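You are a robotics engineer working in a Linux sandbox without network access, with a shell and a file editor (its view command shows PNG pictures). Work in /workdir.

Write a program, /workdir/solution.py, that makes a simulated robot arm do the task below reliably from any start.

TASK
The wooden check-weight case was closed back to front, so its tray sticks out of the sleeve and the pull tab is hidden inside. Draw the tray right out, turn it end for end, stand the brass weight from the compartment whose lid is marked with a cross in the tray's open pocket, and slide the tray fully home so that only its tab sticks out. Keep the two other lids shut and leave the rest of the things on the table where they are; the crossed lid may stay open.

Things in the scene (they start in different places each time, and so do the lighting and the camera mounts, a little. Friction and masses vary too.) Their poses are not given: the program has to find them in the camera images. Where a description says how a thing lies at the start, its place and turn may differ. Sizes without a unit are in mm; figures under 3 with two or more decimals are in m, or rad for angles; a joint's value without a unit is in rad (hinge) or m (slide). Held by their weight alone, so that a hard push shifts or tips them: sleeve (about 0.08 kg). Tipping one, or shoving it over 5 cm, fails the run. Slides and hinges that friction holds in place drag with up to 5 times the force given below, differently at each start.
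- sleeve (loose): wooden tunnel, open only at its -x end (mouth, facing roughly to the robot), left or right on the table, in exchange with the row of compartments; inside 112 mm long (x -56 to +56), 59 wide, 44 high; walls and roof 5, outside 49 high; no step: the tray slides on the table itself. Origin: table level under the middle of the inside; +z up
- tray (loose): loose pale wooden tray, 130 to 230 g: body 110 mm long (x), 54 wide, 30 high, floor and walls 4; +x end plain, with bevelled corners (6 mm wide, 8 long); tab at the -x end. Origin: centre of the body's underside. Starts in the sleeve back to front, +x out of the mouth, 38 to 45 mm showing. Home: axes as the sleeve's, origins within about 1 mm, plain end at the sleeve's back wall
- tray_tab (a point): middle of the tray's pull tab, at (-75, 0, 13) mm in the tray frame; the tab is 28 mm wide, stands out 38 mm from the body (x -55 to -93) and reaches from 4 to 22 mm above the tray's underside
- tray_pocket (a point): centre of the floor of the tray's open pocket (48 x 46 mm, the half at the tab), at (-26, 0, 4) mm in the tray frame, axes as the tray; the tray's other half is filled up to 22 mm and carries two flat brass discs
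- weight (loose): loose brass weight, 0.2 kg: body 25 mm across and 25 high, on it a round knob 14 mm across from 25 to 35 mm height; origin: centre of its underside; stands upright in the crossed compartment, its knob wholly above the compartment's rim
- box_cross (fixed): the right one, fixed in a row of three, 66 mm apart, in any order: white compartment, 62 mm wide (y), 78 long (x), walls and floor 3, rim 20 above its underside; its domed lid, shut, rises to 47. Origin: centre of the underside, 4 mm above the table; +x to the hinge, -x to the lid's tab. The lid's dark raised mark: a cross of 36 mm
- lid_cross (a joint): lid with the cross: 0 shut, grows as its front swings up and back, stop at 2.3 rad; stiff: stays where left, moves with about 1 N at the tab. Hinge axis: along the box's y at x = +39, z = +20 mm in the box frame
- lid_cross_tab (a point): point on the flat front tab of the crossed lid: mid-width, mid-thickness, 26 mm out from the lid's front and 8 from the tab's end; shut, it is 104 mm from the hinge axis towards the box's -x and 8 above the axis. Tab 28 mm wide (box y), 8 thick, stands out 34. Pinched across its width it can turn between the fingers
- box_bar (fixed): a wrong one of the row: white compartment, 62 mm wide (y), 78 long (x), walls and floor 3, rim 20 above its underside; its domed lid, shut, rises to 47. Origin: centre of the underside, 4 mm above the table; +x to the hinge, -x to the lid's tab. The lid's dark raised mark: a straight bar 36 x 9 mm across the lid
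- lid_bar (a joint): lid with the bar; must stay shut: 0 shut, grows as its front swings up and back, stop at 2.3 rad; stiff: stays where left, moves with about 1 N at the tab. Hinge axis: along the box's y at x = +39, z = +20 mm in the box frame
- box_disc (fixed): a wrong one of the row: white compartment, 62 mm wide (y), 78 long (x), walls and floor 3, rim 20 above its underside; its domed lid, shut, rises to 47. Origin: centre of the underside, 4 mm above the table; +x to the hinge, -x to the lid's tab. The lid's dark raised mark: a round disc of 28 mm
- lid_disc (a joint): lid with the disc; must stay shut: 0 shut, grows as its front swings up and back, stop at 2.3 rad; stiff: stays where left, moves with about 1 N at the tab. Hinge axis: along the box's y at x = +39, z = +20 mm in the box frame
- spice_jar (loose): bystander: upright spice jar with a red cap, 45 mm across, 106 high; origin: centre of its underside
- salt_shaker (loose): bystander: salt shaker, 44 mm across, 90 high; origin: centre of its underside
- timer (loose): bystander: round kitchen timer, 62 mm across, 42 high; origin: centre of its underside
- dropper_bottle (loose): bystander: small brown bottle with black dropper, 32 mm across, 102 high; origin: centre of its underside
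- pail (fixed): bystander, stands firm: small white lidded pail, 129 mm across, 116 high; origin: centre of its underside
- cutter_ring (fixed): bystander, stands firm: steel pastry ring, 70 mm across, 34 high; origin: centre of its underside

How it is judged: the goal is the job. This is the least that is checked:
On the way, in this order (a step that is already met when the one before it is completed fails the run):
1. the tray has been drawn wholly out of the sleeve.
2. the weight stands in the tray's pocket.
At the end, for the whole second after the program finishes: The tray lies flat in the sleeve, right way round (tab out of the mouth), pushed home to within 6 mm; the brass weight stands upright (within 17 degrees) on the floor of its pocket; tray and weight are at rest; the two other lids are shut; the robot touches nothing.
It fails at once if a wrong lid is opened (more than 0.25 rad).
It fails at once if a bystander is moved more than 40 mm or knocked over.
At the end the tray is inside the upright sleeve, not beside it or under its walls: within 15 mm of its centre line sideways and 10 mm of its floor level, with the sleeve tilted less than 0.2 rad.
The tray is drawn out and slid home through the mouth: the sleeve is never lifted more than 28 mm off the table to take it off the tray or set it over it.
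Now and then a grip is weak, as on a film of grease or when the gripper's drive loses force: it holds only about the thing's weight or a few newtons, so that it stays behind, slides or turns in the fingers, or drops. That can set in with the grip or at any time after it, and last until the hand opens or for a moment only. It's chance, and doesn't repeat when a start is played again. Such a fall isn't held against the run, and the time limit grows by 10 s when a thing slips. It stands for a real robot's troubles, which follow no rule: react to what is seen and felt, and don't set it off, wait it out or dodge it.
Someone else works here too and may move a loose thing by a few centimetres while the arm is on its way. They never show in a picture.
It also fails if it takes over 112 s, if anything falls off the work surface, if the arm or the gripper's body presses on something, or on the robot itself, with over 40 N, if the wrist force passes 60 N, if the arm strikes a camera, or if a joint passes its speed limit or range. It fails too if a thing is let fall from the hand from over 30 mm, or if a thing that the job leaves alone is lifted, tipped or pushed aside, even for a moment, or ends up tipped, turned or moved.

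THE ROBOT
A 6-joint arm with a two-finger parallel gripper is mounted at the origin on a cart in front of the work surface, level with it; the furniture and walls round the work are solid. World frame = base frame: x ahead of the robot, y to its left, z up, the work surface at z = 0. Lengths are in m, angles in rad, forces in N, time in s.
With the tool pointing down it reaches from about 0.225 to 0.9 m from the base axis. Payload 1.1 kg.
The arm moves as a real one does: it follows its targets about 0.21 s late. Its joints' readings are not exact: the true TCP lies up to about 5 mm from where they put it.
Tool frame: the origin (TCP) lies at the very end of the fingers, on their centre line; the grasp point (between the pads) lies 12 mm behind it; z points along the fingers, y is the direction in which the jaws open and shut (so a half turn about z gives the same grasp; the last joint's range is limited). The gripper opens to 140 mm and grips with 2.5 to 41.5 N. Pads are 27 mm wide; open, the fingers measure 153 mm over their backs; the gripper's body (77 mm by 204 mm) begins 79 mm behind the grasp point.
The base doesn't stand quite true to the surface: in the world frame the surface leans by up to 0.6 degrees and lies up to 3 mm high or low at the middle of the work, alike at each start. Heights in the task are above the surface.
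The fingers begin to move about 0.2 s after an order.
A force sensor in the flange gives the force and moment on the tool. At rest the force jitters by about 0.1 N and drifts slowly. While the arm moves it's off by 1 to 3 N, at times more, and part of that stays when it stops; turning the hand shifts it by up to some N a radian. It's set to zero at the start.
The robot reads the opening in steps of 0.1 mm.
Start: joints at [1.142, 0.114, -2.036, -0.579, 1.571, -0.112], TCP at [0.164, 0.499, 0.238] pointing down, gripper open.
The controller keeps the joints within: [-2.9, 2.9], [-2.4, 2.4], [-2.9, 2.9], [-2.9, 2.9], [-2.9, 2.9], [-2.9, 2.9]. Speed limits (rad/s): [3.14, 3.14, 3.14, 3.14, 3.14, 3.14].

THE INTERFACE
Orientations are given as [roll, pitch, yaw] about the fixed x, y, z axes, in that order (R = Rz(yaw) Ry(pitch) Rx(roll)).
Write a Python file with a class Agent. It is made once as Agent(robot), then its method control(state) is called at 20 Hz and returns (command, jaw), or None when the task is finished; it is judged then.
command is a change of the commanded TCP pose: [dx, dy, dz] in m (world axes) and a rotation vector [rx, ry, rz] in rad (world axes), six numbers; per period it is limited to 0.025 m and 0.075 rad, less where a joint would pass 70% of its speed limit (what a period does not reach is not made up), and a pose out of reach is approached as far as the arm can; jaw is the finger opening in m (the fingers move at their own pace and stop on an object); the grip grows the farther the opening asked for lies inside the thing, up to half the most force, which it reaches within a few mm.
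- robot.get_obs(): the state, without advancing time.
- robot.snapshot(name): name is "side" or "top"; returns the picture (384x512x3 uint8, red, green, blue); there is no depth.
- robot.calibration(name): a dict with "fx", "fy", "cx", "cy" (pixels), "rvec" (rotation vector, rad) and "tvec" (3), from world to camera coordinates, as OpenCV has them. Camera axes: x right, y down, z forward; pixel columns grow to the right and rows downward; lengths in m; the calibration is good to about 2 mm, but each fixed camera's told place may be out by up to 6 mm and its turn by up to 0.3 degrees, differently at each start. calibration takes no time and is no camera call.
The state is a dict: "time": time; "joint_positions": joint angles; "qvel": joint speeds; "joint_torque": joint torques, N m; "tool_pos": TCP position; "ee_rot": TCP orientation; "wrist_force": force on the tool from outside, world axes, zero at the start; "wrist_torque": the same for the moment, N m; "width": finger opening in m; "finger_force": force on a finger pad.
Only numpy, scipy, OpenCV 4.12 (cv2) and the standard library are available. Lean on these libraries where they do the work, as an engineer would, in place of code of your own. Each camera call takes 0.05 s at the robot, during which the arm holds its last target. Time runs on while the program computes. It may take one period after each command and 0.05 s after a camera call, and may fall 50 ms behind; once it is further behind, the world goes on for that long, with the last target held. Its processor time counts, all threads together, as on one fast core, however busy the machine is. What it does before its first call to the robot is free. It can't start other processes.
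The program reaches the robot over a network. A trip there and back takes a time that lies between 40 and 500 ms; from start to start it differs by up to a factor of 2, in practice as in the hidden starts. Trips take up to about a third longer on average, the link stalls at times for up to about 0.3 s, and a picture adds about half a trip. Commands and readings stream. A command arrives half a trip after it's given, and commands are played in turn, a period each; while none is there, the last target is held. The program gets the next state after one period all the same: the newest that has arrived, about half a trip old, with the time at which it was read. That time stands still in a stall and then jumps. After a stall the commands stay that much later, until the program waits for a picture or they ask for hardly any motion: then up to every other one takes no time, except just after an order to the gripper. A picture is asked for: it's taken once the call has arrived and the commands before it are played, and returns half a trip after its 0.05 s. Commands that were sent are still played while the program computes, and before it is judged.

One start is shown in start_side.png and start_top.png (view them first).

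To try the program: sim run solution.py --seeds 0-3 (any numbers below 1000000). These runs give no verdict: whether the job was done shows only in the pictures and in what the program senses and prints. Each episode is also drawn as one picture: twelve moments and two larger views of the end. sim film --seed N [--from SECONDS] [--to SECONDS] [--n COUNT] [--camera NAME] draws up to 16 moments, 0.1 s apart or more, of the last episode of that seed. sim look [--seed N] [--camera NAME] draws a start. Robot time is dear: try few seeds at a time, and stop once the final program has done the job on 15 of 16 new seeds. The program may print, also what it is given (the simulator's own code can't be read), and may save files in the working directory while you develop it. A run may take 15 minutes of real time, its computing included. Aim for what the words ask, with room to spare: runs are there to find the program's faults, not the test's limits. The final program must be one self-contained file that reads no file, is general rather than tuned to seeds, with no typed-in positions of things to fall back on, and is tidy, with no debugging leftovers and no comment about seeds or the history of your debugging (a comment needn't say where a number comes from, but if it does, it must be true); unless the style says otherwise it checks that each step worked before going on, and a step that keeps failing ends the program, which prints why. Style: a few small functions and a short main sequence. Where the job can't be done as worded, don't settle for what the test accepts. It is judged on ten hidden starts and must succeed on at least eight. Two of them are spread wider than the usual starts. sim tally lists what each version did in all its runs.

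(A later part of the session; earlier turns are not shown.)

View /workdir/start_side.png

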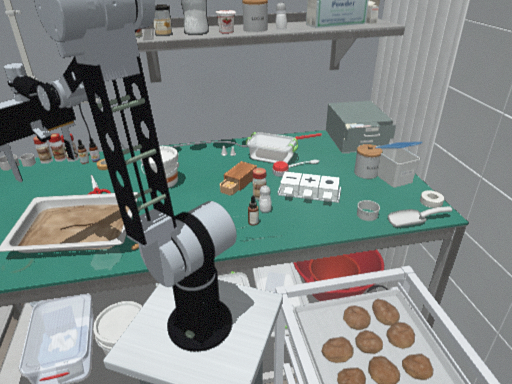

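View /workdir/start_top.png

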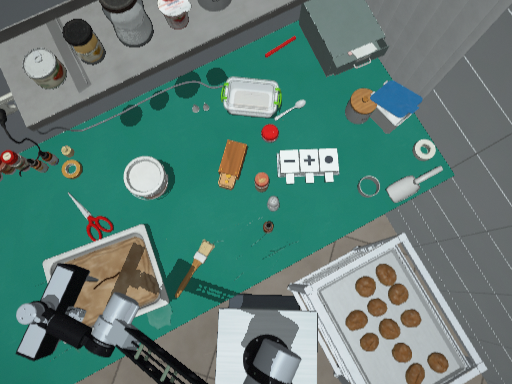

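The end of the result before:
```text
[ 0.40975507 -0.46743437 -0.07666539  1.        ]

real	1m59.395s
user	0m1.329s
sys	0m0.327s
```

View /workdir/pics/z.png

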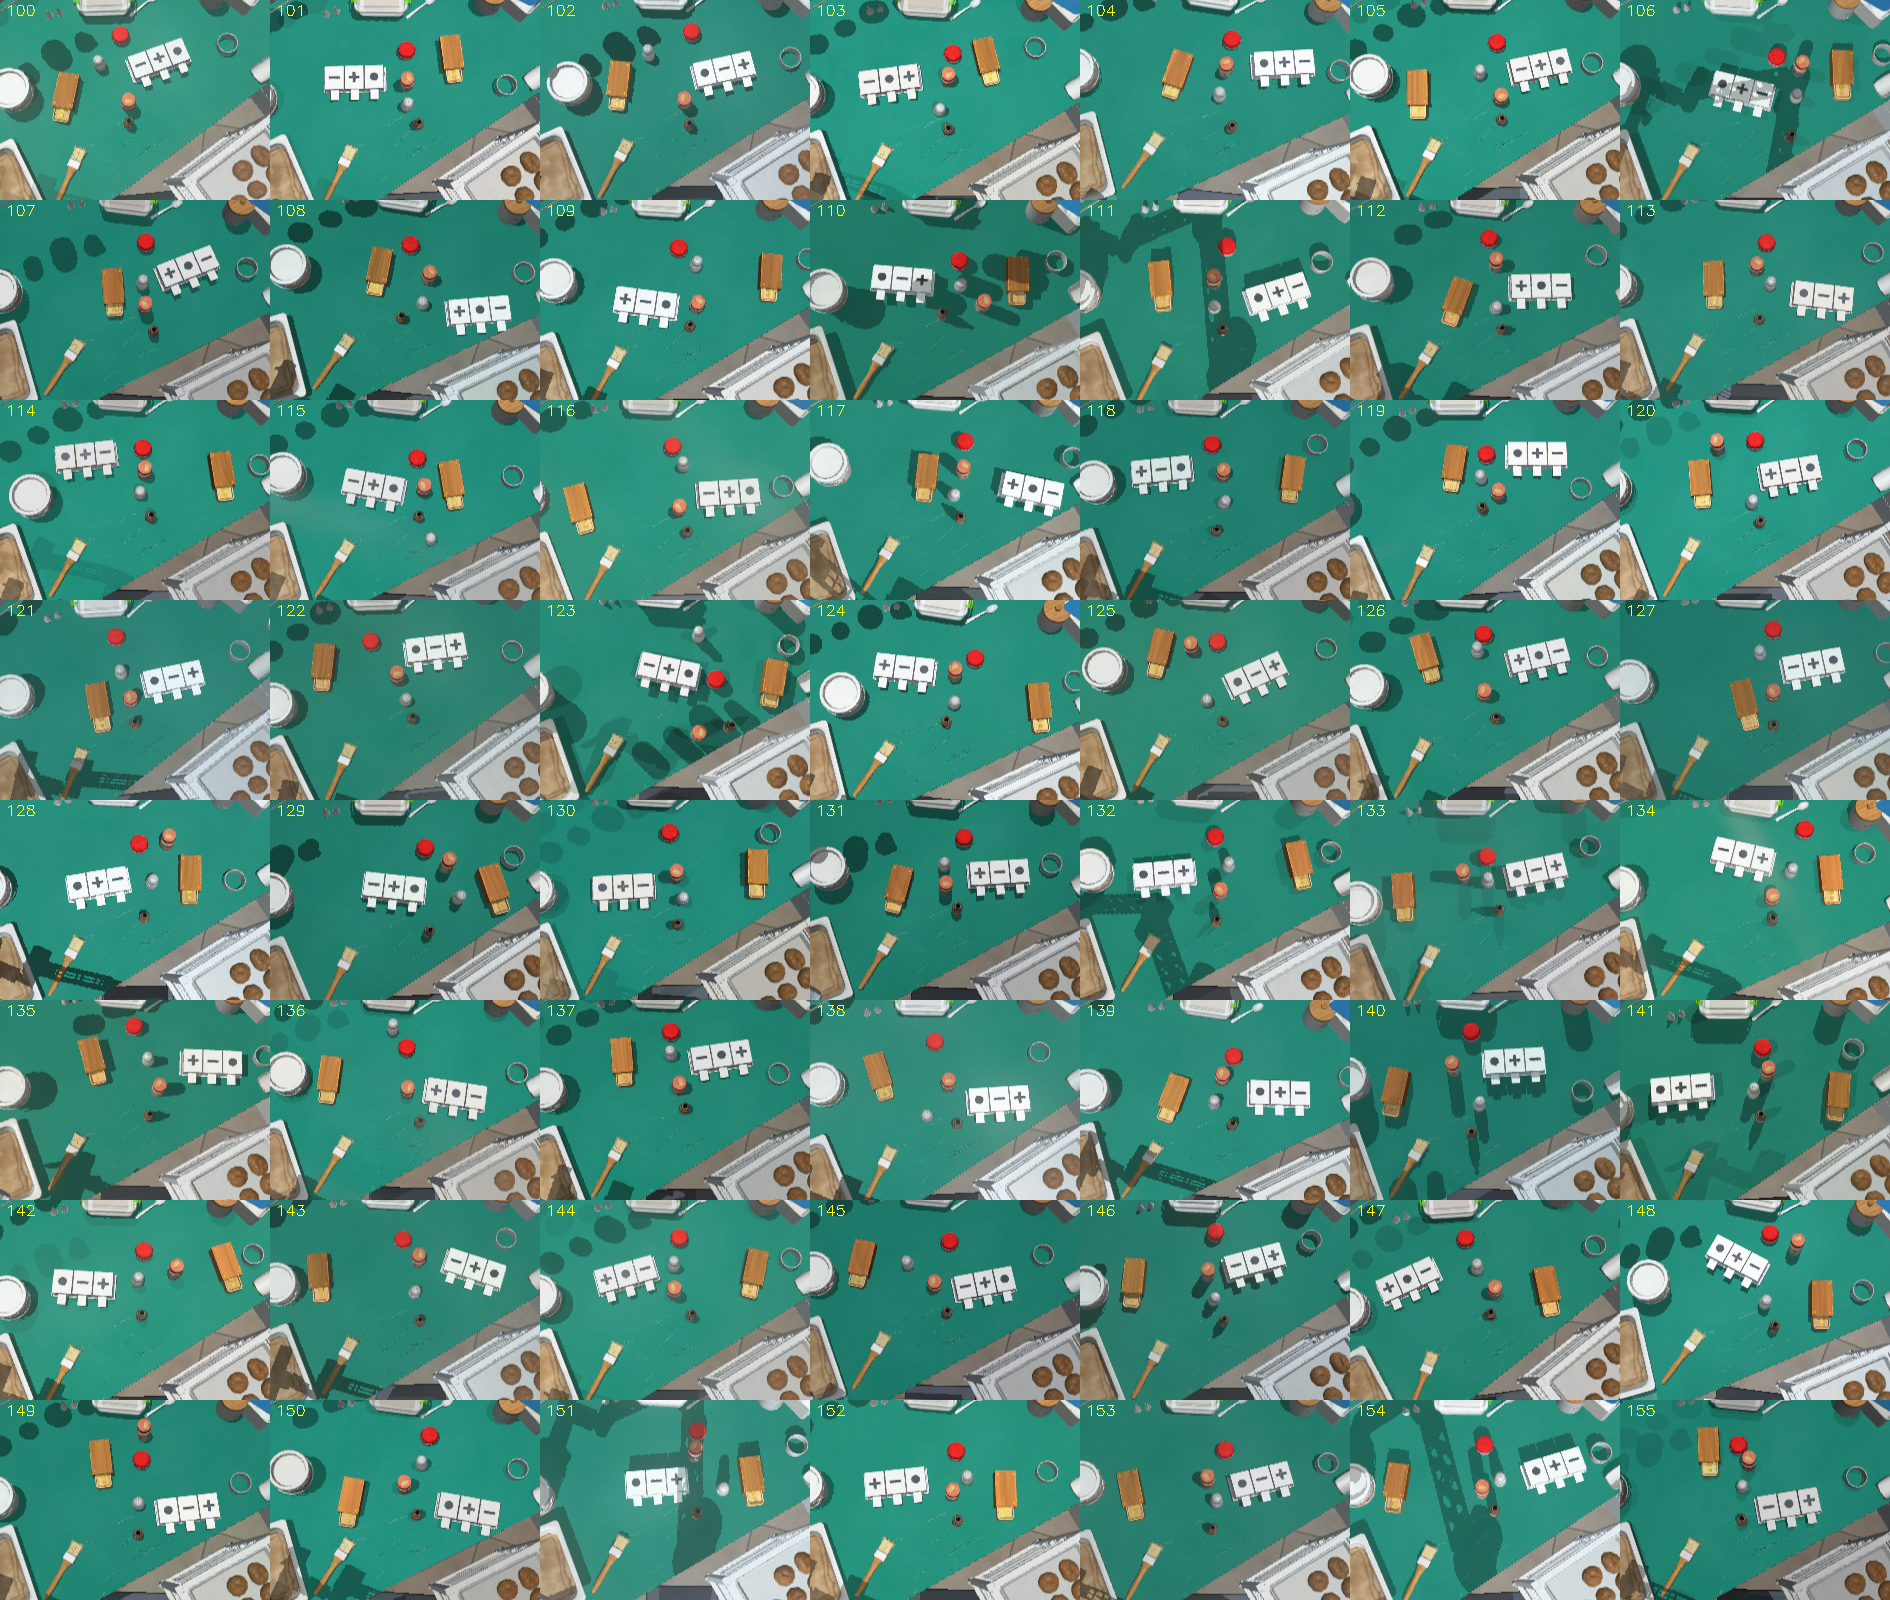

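```bash
cd /workdir; cat > part1.py <<'E'
"""Turn the tray of the check-weight case round, load the brass weight and close the case.

Things are located in the top camera by fitting their outlines. A pose is (x, y, yaw) as that
camera sees it, and heights are above the table; Arm converts both to the robot's own readings.
"""
from itertools import product

import cv2
import numpy as np
from scipy import ndimage, optimize, sparse, special
from scipy.spatial.transform import Rotation


class Failure(Exception):
    """The job cannot go on; the message says why."""


# ---------------------------------------------------------------- shapes

def prism(outline, z0, z1):
    """Corners (m) of an upright convex prism given in mm."""
    return np.array([(x, y, z) for x, y in outline for z in (z0, z1)]) / 1000


def block(x0, x1, half_width, z0, z1, y=0):
    return prism(product((x0, x1), (y - half_width, y + half_width)), z0, z1)


def circle(radius):
    return [(radius * np.cos(a), radius * np.sin(a)) for a in np.arange(12) * np.pi / 6]


SLEEVE = [block(-56, 61, 34.5, 0, 49)]
TRAY = [prism([(-55, -27), (47, -27), (55, -21), (55, 21), (47, 27), (-55, 27)], 0, 30),
        block(-93, -55, 14, 4, 22)]
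WEIGHT = [prism(circle(12.5), 0, 25), prism(circle(7), 25, 35)]
LID = [block(-39, 39, 31, 24, 51), block(-73, -39, 14, 28, 36)]
CROSS = [block(-18, 18, 4.5, 51, 52), block(-4.5, 4.5, 18, 51, 52)]
ROW_BASE = [block(-39, 39, 97, 4, 24), block(-43, 43, 105, 0, 4)]
SLOTS = (-0.066, 0.0, 0.066)
HINGE = np.array([0.039, 0.0, 0.024])
LID_TAB = np.array([-0.065, 0.0, 0.032])
MOUTH, NOSE, TAIL, POCKET = -0.056, 0.055, -0.093, -0.026


def wrap(angle):
    return (angle + np.pi) % (2 * np.pi) - np.pi


def shift(pose, x, y=0.0, turn=0.0):
    """The pose at (x, y, turn) in the frame of another; arrays broadcast."""
    px, py, yaw = np.moveaxis(np.asarray(pose), -1, 0)
    c, s = np.cos(yaw), np.sin(yaw)
    return np.stack(np.broadcast_arrays(px + c * x - s * y, py + s * x + c * y, yaw + turn), -1)


def relative(pose, frame):
    dx, dy, turn = pose - frame
    return np.r_[shift([0, 0, -frame[2]], dx, dy)[:2], wrap(turn)]


def place(parts, pose):
    return [np.c_[shift(pose, p[:, 0], p[:, 1])[:, :2], p[:, 2]] for p in parts]


def swing(points, angle):
    """Points of a shut lid, with the lid opened by an angle."""
    return Rotation.from_rotvec([0, angle, 0]).apply(points - HINGE) + HINGE


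def row_parts(row, slots=SLOTS):
    return place(ROW_BASE, row) + [p for y in slots for p in place(LID, shift(row, 0, y))]


# ---------------------------------------------------------------- vision

CELL, CORNER, GRID = 0.003, np.array([0.15, -0.55]), (240, 370)
CELLS = CORNER + CELL * np.moveaxis(np.indices(GRID), 0, -1)


class View:
    """A top picture. Its colour maps run from -1 (table) over 0 (can't tell) to +1 (thing)."""

    def __init__(self, image, calibration):
        self.cal = calibration
        self.rotation = cv2.Rodrigues(np.asarray(calibration["rvec"], float))[0]
        self.red, green, blue = cv2.split(image.astype(np.float32))
        greenness = (green - self.red) / (green + self.red + 20)
        self.solid = np.clip((0.17 - greenness) / 0.12, -1, 1)
        self.wood = np.clip(-greenness / 0.1, -1, 1) * (green > 0.4 * self.red)
        self.brass = np.clip(((green - blue) / (green + blue + 20) - 0.15) / 0.12, -1, 1)
        self.brass[greenness > 0.05] = -1
        self.dark = 1 - green / (ndimage.grey_closing(green, 13) + 1)

    def project(self, points):
        q = points @ self.rotation.T + np.ravel(self.cal["tvec"])
        return (q[..., :2] / q[..., 2:] * [self.cal["fx"], self.cal["fy"]]
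                + [self.cal["cx"], self.cal["cy"]]).astype(np.float32)

    def sample(self, colour, xy, z):
        """A colour map at a 2-D array of places on the level z."""
        uv = self.project(np.dstack([xy[..., :2], np.full(xy.shape[:2], z)]))
        return cv2.remap(colour, uv, None, cv2.INTER_LINEAR, borderMode=cv2.BORDER_REPLICATE)

    def mask(self, parts, grow=0):
        """The pixels that convex parts cover, and those up to `grow` pixels from them."""
        mask = np.zeros(self.red.shape, np.uint8)
        for part in parts:
            cv2.fillConvexPoly(mask, np.int32(16 * cv2.convexHull(self.project(part))), 1, shift=4)
        return cv2.dilate(mask, None, iterations=grow) > 0

    def cover(self, parts, pixels):
        """How far each pixel (row, column) is covered by convex parts, smoothly from 0 to 1."""
        depth = []
        for part in parts:
            corners = self.project(part)[:, ::-1].astype(float)
            hull = corners[cv2.convexHull(np.float32(corners), returnPoints=False)[:, 0]]
            inward = (np.roll(hull, -1, 0) - hull) @ [[0, 1], [-1, 0]]
            inward /= np.linalg.norm(inward, axis=1, keepdims=True) + 1e-9
            depth.append((inward @ pixels.T - (inward * hull).sum(1, keepdims=True)).min(0))
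        return np.minimum(special.expit(3 * np.array(depth)).sum(0), 1)

    def search(self, colour, parts, yaws, near, radius):
        """Coarse pose of a thing by template matching, and its score (1 is a perfect match)."""
        plan = self.sample(colour, CELLS, 0.75 * parts[0][:, 2].max())
        allowed = np.linalg.norm(CELLS - near[:2], axis=2) < radius
        half = int(np.abs(np.vstack(parts)[:, :2]).max() * 1.2 / CELL) + 5
        best = (None, -np.inf)
        for yaw in yaws:
            shape = np.zeros((2 * half + 1,) * 2, np.float32)
            for part in place(parts, (0, 0, yaw)):
                hull = cv2.convexHull(np.int32(np.round(part[:, 1::-1] / CELL) + half))
                cv2.fillConvexPoly(shape, hull, 1)
            kernel = 2 * shape - cv2.dilate(shape, None, iterations=4)
            score = cv2.filter2D(plan, -1, kernel / np.abs(kernel).sum())
            _, top, _, (j, i) = cv2.minMaxLoc(score, np.uint8(allowed))
            if top > best[1]:
                best = (np.r_[CELLS[i, j], yaw], top)
        return best

    def fit(self, colour, model, guess):
        """Refine poses so that the outline of model(poses) follows a colour map."""
        guess = np.atleast_2d(guess)
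        unit = np.array([0.003, 0.003, 0.05])
        pixels = np.argwhere(self.mask(model(guess), 4))
        seen = colour[tuple(pixels.T)]

        def misfit(x):
            covered = self.cover(model(guess + unit * (x.reshape(-1, 3) - 10)), pixels)
            return np.r_[seen * (covered - (seen > 0)), 0.1 * (x - 10)]

        x = optimize.least_squares(misfit, np.full(guess.size, 10.0), diff_step=0.003,
                                   ftol=1e-4, max_nfev=20).x
        return guess + unit * (x.reshape(-1, 3) - 10)


def find_case(view, last=None):
    """Poses of the sleeve and the tray; `last` is where the sleeve was last seen."""
    near, radius = (np.array([0.5, 0]), 0.4) if last is None else (last, 0.08)
    sleeve, score = view.search(view.wood, SLEEVE, np.arange(-0.9, 0.91, 0.1), near, radius)
    if score < 0.35:
        raise Failure("the sleeve is not to be seen")
    outside = view.wood * ~view.mask(place(SLEEVE, sleeve), 1)
    tray, _ = view.search(outside, TRAY, sleeve[2] + np.arange(48) * np.pi / 24, sleeve, 0.33)
    return view.fit(view.wood, lambda p: place(SLEEVE, p[0]) + place(TRAY, p[1]), [sleeve, tray])


def find_row(view):
    """Pose of the row of compartments, and the crossed one's place along it."""
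    row, score = view.search(view.solid, row_parts((0, 0, 0))[::-1], np.arange(-0.9, 0.91, 0.06),
                             np.array([0.5, 0]), 0.4)
    row = view.fit(view.solid, lambda p: row_parts(p[0]), row)[0]
    marks = []
    for y in SLOTS:
        lid = shift(row, 0, y)
        arms = shift(lid, np.array([[0.013, -0.013, 0, 0]]), np.array([[0, 0, 0.013, -0.013]]))
        gaps = shift(lid, *0.009 * np.array([[[1, 1, -1, -1]], [[1, -1, 1, -1]]]))
        marks.append(view.sample(view.dark, arms, 0.052)[0, :2].mean()
                     - view.sample(view.dark, gaps, 0.052).mean())
    return row, SLOTS[int(np.argmax(marks))],score,marks
E
cat > tp.py <<'E'
from part1 import *
import pickle,time
D=[pickle.load(open(f'data/s{i}.pkl','rb')) for i in range(12)]
nom=dict(D[0]['top_cal']);nom['rvec']=np.mean([d['top_cal']['rvec'] for d in D],0);nom['tvec']=np.mean([d['top_cal']['tvec'] for d in D],0)
I=[(i,d['top'],d['top_cal']) for i,d in enumerate(D)]+[(s,cv2.imread(f'looks/{s}.png')[...,::-1],nom) for s in range(100,160)]
def draw(v,im,parts,c,k=4,sz=(80,70)):
    u=v.project(np.r_[c[:2],0.03]).round().astype(int)
    a=cv2.resize(cv2.getRectSubPix(np.ascontiguousarray(im),(sz[0]+1,sz[1]+1),(float(u[0]),float(u[1]))),None,fx=k,fy=k,interpolation=cv2.INTER_NEAREST)
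    for p in parts:
        cv2.polylines(a,[np.int32(16*((cv2.convexHull(v.project(p))-u+np.array(sz)/2+.5)*k-.5))],True,(255,0,255),1,cv2.LINE_AA,4)
    return a
if __name__=='__main__':
  T=[];np.set_printoptions(precision=3,suppress=True,linewidth=170)
  for s,im,c in I:
    t=time.process_time();v=View(im,c);sl,tr=find_case(v);t1=time.process_time();row,y,sc,m=find_row(v);t2=time.process_time()
    r=relative(tr,sl)
    print(s,sl,'show %.1f lat %.1f yaw %.3f'%((MOUTH-r[0]+NOSE)*1e3,r[1]*1e3,wrap(r[2]-np.pi)),row,y,round(sc,2),np.array(m),'%.2f %.2f'%(t1-t,t2-t1))
    T.append(np.hstack([draw(v,im,place(SLEEVE,sl)+place(TRAY,tr),shift(sl,-.02),sz=(44,70)),draw(v,im,row_parts(row)+place(CROSS,shift(row,0,y)),row)]))
  cv2.imwrite('pics/z.png',np.vstack([np.hstack(T[i:i+4]) for i in range(0,24,4)])[...,::-1])
E
OMP_NUM_THREADS=1 python3 tp.py
```

View /workdir/pics/z.png

```text
0 [ 0.509  0.097 -0.289] show -167.2 lat -52.3 yaw -0.413 [ 0.535 -0.169  0.18 ] -0.066 0.9 [ 0.565 -0.072 -0.   ] 0.22 0.10
1 [ 0.61  -0.128  0.263] show -183.3 lat -248.0 yaw 0.430 [0.53  0.208 0.118] 0.0 0.89 [-0.009  0.565 -0.007] 0.23 0.11
2 [ 0.611  0.204 -0.234] show 294.6 lat -46.6 yaw 2.817 [ 0.492 -0.077 -0.053] 0.0 0.89 [-0.018  0.578 -0.073] 0.21 0.11
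3 [ 0.606 -0.154  0.038] show -245.8 lat -170.9 yaw -0.106 [ 0.572  0.108 -0.266] -0.066 0.89 [ 0.605 -0.044 -0.012] 0.23 0.11
4 [ 0.531  0.158 -0.254] show -106.1 lat -112.7 yaw 0.410 [ 0.591 -0.16  -0.193] 0.066 0.86 [-0.123 -0.017  0.517] 0.22 0.11
5 [ 0.478 -0.163 -0.139] show 194.2 lat -255.3 yaw -2.483 [ 0.589  0.266 -0.113] 0.066 0.88 [-0.017 -0.063  0.577] 0.22 0.12
6 [ 0.64   0.105 -0.067] show -56.1 lat -107.5 yaw 2.808 [ 0.5   -0.146  0.054] 0.0 0.9 [-0.022  0.527 -0.065] 0.21 0.11
7 [ 0.568 -0.25  -0.172] show -300.3 lat -29.4 yaw 1.024 [0.663 0.112 0.098] -0.066 0.86 [ 0.585  0.007 -0.039] 0.24 0.11
8 [0.507 0.254 0.181] show 202.5 lat 6.4 yaw 2.411 [ 0.541 -0.195  0.044] -0.066 0.89 [ 0.591 -0.006 -0.039] 0.22 0.11
9 [ 0.631 -0.229  0.147] show -45.4 lat 230.2 yaw -0.015 [0.527 0.246 0.468] -0.066 0.9 [ 0.582 -0.024 -0.087] 0.21 0.10
10 [ 0.642  0.098 -0.202] show 6.0 lat -111.4 yaw -0.317 [ 0.481 -0.143  0.136] 0.0 0.9 [ 0.     0.505 -0.001] 0.21 0.10
11 [ 0.563  0.106 -0.275] show 283.6 lat 42.2 yaw 2.857 [ 0.623 -0.204 -0.2  ] 0.0 0.85 [-0.073  0.609 -0.025] 0.20 0.11
100 [ 0.521  0.251 -0.186] show 40.7 lat 0.9 yaw -0.003 [ 0.626 -0.057  0.342] 0.0 0.88 [ 0.004  0.466 -0.007] 0.22 0.11
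101 [ 0.641 -0.135  0.079] show -198.4 lat -179.9 yaw 0.452 [0.566 0.189 0.007] 0.0 0.87 [-0.101  0.598 -0.017] 0.24 0.11
102 [ 0.559  0.208 -0.099] show 243.9 lat -26.8 yaw 2.744 [ 0.589 -0.139  0.204] -0.066 0.88 [ 0.52  -0.019 -0.044] 0.21 0.11
103 [ 0.633 -0.116  0.188] show -149.3 lat -232.0 yaw 0.235 [0.559 0.205 0.124] -0.066 0.88 [ 0.547 -0.036 -0.007] 0.23 0.11
104 [ 0.592  0.146 -0.338] show 271.4 lat 2.8 yaw 2.910 [ 0.608 -0.205  0.034] 0.0 0.86 [-0.001  0.572 -0.034] 0.21 0.10
105 [0.529 0.244 0.021] show 214.8 lat -30.4 yaw 2.689 [ 0.6   -0.161  0.193] 0.0 0.89 [-0.055  0.52  -0.038] 0.22 0.11
106 [ 0.586 -0.266 -0.04 ] show -244.6 lat -22.3 yaw 0.115 [ 0.524  0.065 -0.265] 0.0 0.89 [-0.02   0.64  -0.069] 0.23 0.11
107 [0.53  0.095 0.059] show 207.3 lat 150.5 yaw 2.521 [ 0.597 -0.152  0.367] 0.066 0.9 [-0.001 -0.055  0.587] 0.21 0.11
108 [ 0.602  0.107 -0.198] show 291.2 lat 69.4 yaw 2.663 [ 0.451 -0.215  0.069] 0.066 0.86 [-0.012 -0.07   0.591] 0.22 0.11
109 [ 0.573 -0.293 -0.112] show -256.4 lat -17.3 yaw 0.617 [ 0.482  0.119 -0.152] 0.066 0.9 [-0.117 -0.003  0.595] 0.24 0.11
110 [ 0.563 -0.217 -0.057] show -252.3 lat -83.7 yaw -0.139 [ 0.56   0.163 -0.102] -0.066 0.89 [ 0.631 -0.006 -0.133] 0.24 0.11
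111 [0.557 0.202 0.102] show 260.8 lat 33.7 yaw 2.525 [ 0.509 -0.18   0.287] 0.0 0.9 [-0.014  0.624  0.056] 0.22 0.10
112 [ 0.498  0.115 -0.348] show -209.3 lat -47.0 yaw -2.555 [ 0.531 -0.16  -0.002] 0.066 0.89 [-0.    -0.133  0.599] 0.21 0.11
113 [0.558 0.159 0.031] show -75.1 lat -159.4 yaw -0.422 [ 0.498 -0.197 -0.143] -0.066 0.87 [ 0.497 -0.017 -0.041] 0.21 0.11
114 [ 0.582 -0.265  0.088] show -85.2 lat 251.5 yaw 3.092 [0.643 0.186 0.101] 0.0 0.86 [-0.021  0.452 -0.081] 0.23 0.11
115 [ 0.553 -0.13   0.122] show -240.0 lat -252.8 yaw -2.296 [ 0.539  0.126 -0.203] 0.0 0.89 [-0.042  0.552 -0.019] 0.23 0.12
116 [0.481 0.339 0.277] show 207.8 lat -36.9 yaw 2.299 [ 0.51  -0.152  0.048] 0.0 0.89 [-0.008  0.424 -0.011] 0.22 0.11
117 [ 0.58   0.082 -0.111] show 274.2 lat 106.1 yaw 2.656 [ 0.519 -0.262 -0.245] 0.066 0.87 [-0.013 -0.116  0.583] 0.21 0.10
118 [ 0.567 -0.233 -0.197] show -268.8 lat -20.5 yaw 0.237 [0.592 0.199 0.092] 0.066 0.86 [-0.003 -0.032  0.566] 0.24 0.11
119 [ 0.612  0.124 -0.157] show 90.1 lat -142.0 yaw 2.570 [ 0.64  -0.152 -0.022] 0.0 0.86 [ 0.     0.583 -0.034] 0.22 0.11
120 [0.563 0.203 0.097] show 241.5 lat 65.8 yaw 2.490 [ 0.582 -0.093  0.149] 0.066 0.89 [-0.005 -0.008  0.544] 0.21 0.11
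121 [0.484 0.144 0.168] show 39.3 lat 1.2 yaw 0.026 [ 0.561 -0.103  0.199] -0.066 0.87 [ 0.564  0.001 -0.019] 0.21 0.11
122 [ 0.618  0.293 -0.079] show 311.7 lat -93.2 yaw 2.816 [ 0.663 -0.082  0.109] -0.066 0.85 [ 0.552 -0.019 -0.005] 0.22 0.11
123 [ 0.552 -0.303 -0.23 ] show 286.8 lat -149.6 yaw 0.739 [ 0.59   0.043 -0.24 ] 0.0 0.89 [-0.037  0.579 -0.02 ] 0.21 0.11
124 [ 0.475 -0.282  0.029] show -319.7 lat -83.4 yaw 2.751 [ 0.598  0.155 -0.137] 0.066 0.87 [-0.09  -0.025  0.545] 0.23 0.11
125 [ 0.669  0.203 -0.214] show 40.6 lat 1.5 yaw 0.003 [ 0.572 -0.112  0.413] -0.066 0.91 [ 0.527 -0.003 -0.081] 0.21 0.11
126 [0.654 0.223 0.289] show 43.5 lat 0.7 yaw -0.014 [ 0.634 -0.155  0.211] 0.066 0.9 [-0.014  0.037  0.56 ] 0.22 0.11
127 [0.492 0.059 0.232] show 42.7 lat 1.1 yaw 0.024 [ 0.605 -0.17   0.16 ] 0.0 0.89 [-0.035  0.557 -0.01 ] 0.22 0.11
128 [ 0.57  -0.16  -0.051] show -134.4 lat 69.4 yaw -0.614 [0.547 0.145 0.157] 0.0 0.89 [-0.024  0.574 -0.075] 0.24 0.10
129 [ 0.536 -0.268  0.268] show -296.8 lat -128.7 yaw 0.303 [ 0.531  0.059 -0.13 ] 0.0 0.89 [-0.106  0.586 -0.035] 0.23 0.11
130 [ 0.589 -0.249 -0.063] show -282.0 lat -49.5 yaw 0.923 [0.535 0.194 0.044] 0.0 0.88 [-0.013  0.502 -0.094] 0.23 0.10
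131 [ 0.54   0.176 -0.255] show 212.3 lat -2.5 yaw 2.836 [ 0.577 -0.156  0.045] 0.066 0.87 [-0.072 -0.046  0.563] 0.21 0.11
132 [ 0.619 -0.257  0.168] show -214.0 lat -105.4 yaw 0.407 [0.581 0.191 0.079] -0.066 0.88 [ 0.554 -0.025 -0.124] 0.24 0.11
133 [0.518 0.291 0.092] show 233.0 lat -56.4 yaw 2.524 [ 0.585 -0.146  0.196] -0.066 0.89 [ 0.543 -0.012 -0.067] 0.22 0.12
134 [ 0.57  -0.227  0.042] show -228.0 lat -146.4 yaw 2.713 [ 0.641  0.061 -0.248] -0.066 0.87 [ 0.473 -0.04  -0.005] 0.24 0.11
135 [0.637 0.163 0.259] show 279.2 lat 141.3 yaw 2.304 [ 0.611 -0.234 -0.064] 0.066 0.85 [-0.032 -0.018  0.522] 0.22 0.11
136 [ 0.576  0.272 -0.108] show 248.4 lat -60.1 yaw 2.637 [ 0.506 -0.141 -0.18 ] 0.066 0.88 [-0.016 -0.014  0.5  ] 0.21 0.12
137 [0.636 0.197 0.087] show 317.3 lat 51.8 yaw 2.519 [ 0.635 -0.132  0.136] -0.066 0.87 [ 0.613 -0.114 -0.001] 0.22 0.11
138 [0.586 0.243 0.302] show 290.4 lat 66.9 yaw 2.295 [ 0.488 -0.151  0.044] -0.066 0.88 [ 0.532 -0.007 -0.072] 0.22 0.11
139 [ 0.512  0.159 -0.358] show -164.2 lat -138.9 yaw 2.987 [ 0.508 -0.186 -0.043] 0.0 0.88 [-0.034  0.589 -0.066] 0.22 0.11
140 [ 0.537  0.318 -0.189] show 37.8 lat -1.2 yaw -0.035 [ 0.618 -0.076  0.041] 0.0 0.86 [-0.06   0.609 -0.03 ] 0.22 0.11
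141 [ 0.51  -0.249 -0.145] show -98.9 lat 254.3 yaw -2.824 [0.532 0.264 0.083] 0.0 0.88 [-0.055  0.652 -0.09 ] 0.21 0.11
142 [ 0.608 -0.282  0.278] show -215.8 lat -85.9 yaw 0.256 [ 0.547  0.193 -0.078] -0.066 0.88 [ 0.496 -0.015 -0.033] 0.24 0.11
143 [0.584 0.307 0.104] show -47.6 lat -317.7 yaw 0.578 [ 0.591 -0.207 -0.349] 0.0 0.87 [-0.088  0.581 -0.023] 0.22 0.11
144 [ 0.589 -0.242 -0.259] show -270.2 lat -6.0 yaw 0.934 [0.577 0.185 0.263] 0.066 0.88 [-0.031 -0.012  0.439] 0.24 0.10
145 [ 0.632  0.299 -0.21 ] show 277.8 lat -111.9 yaw 2.764 [ 0.542 -0.106  0.176] 0.0 0.89 [-0.133  0.596 -0.029] 0.21 0.11
146 [ 0.57   0.291 -0.082] show 40.3 lat 1.1 yaw -0.015 [ 0.617 -0.109  0.253] -0.066 0.86 [ 0.48  -0.007 -0.032] 0.22 0.11
147 [ 0.533 -0.18   0.154] show 42.7 lat 0.0 yaw -0.037 [0.56  0.277 0.43 ] 0.066 0.88 [-0.021 -0.041  0.607] 0.23 0.11
148 [ 0.483 -0.193 -0.049] show 273.7 lat -183.9 yaw -2.699 [ 0.631  0.079 -0.518] 0.0 0.89 [-0.006  0.546 -0.126] 0.24 0.12
149 [0.629 0.134 0.108] show -99.7 lat -160.3 yaw -0.568 [ 0.458 -0.147  0.098] -0.066 0.91 [ 0.579 -0.013 -0.022] 0.25 0.12
150 [ 0.503  0.2   -0.179] show 40.2 lat -0.6 yaw -0.008 [ 0.454 -0.181 -0.203] 0.0 0.87 [0.001 0.554 0.02 ] 0.24 0.13
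151 [ 0.566 -0.23   0.088] show -154.4 lat 164.7 yaw 2.926 [0.551 0.084 0.066] -0.066 0.87 [ 0.458 -0.015 -0.085] 0.24 0.12
152 [ 0.518 -0.174 -0.011] show -18.5 lat 156.5 yaw -0.716 [0.551 0.185 0.094] 0.066 0.88 [ 0.001 -0.016  0.594] 0.26 0.12
153 [0.528 0.3   0.215] show 41.9 lat 0.6 yaw -0.027 [ 0.553 -0.129  0.227] -0.066 0.9 [ 0.518 -0.017 -0.091] 0.23 0.13
154 [ 0.553  0.315 -0.133] show 5.0 lat -297.7 yaw -2.554 [ 0.597 -0.207  0.285] 0.0 0.9 [-0.013  0.591  0.054] 0.23 0.13
155 [0.675 0.176 0.035] show 26.5 lat -118.5 yaw 0.521 [ 0.472 -0.084  0.149] -0.066 0.91 [ 0.54  -0.074 -0.042] 0.24 0.11
156 [ 0.561 -0.108 -0.279] show -323.5 lat -138.4 yaw -1.896 [0.556 0.214 0.134] 0.0 0.87 [-0.035  0.566 -0.033] 0.26 0.13
157 [ 0.588 -0.196 -0.109] show -289.5 lat -39.7 yaw -0.799 [0.519 0.151 0.132] 0.0 0.89 [-0.001  0.608 -0.127] 0.27 0.13
158 [ 0.529 -0.288 -0.011] show -284.1 lat -33.8 yaw 0.346 [0.587 0.308 0.31 ] 0.066 0.87 [-0.01  -0.065  0.505] 0.27 0.12
159 [ 0.471 -0.222 -0.223] show -159.4 lat 240.0 yaw -3.122 [0.589 0.213 0.259] 0.066 0.87 [ 0.033 -0.02   0.559] 0.24 0.12
```

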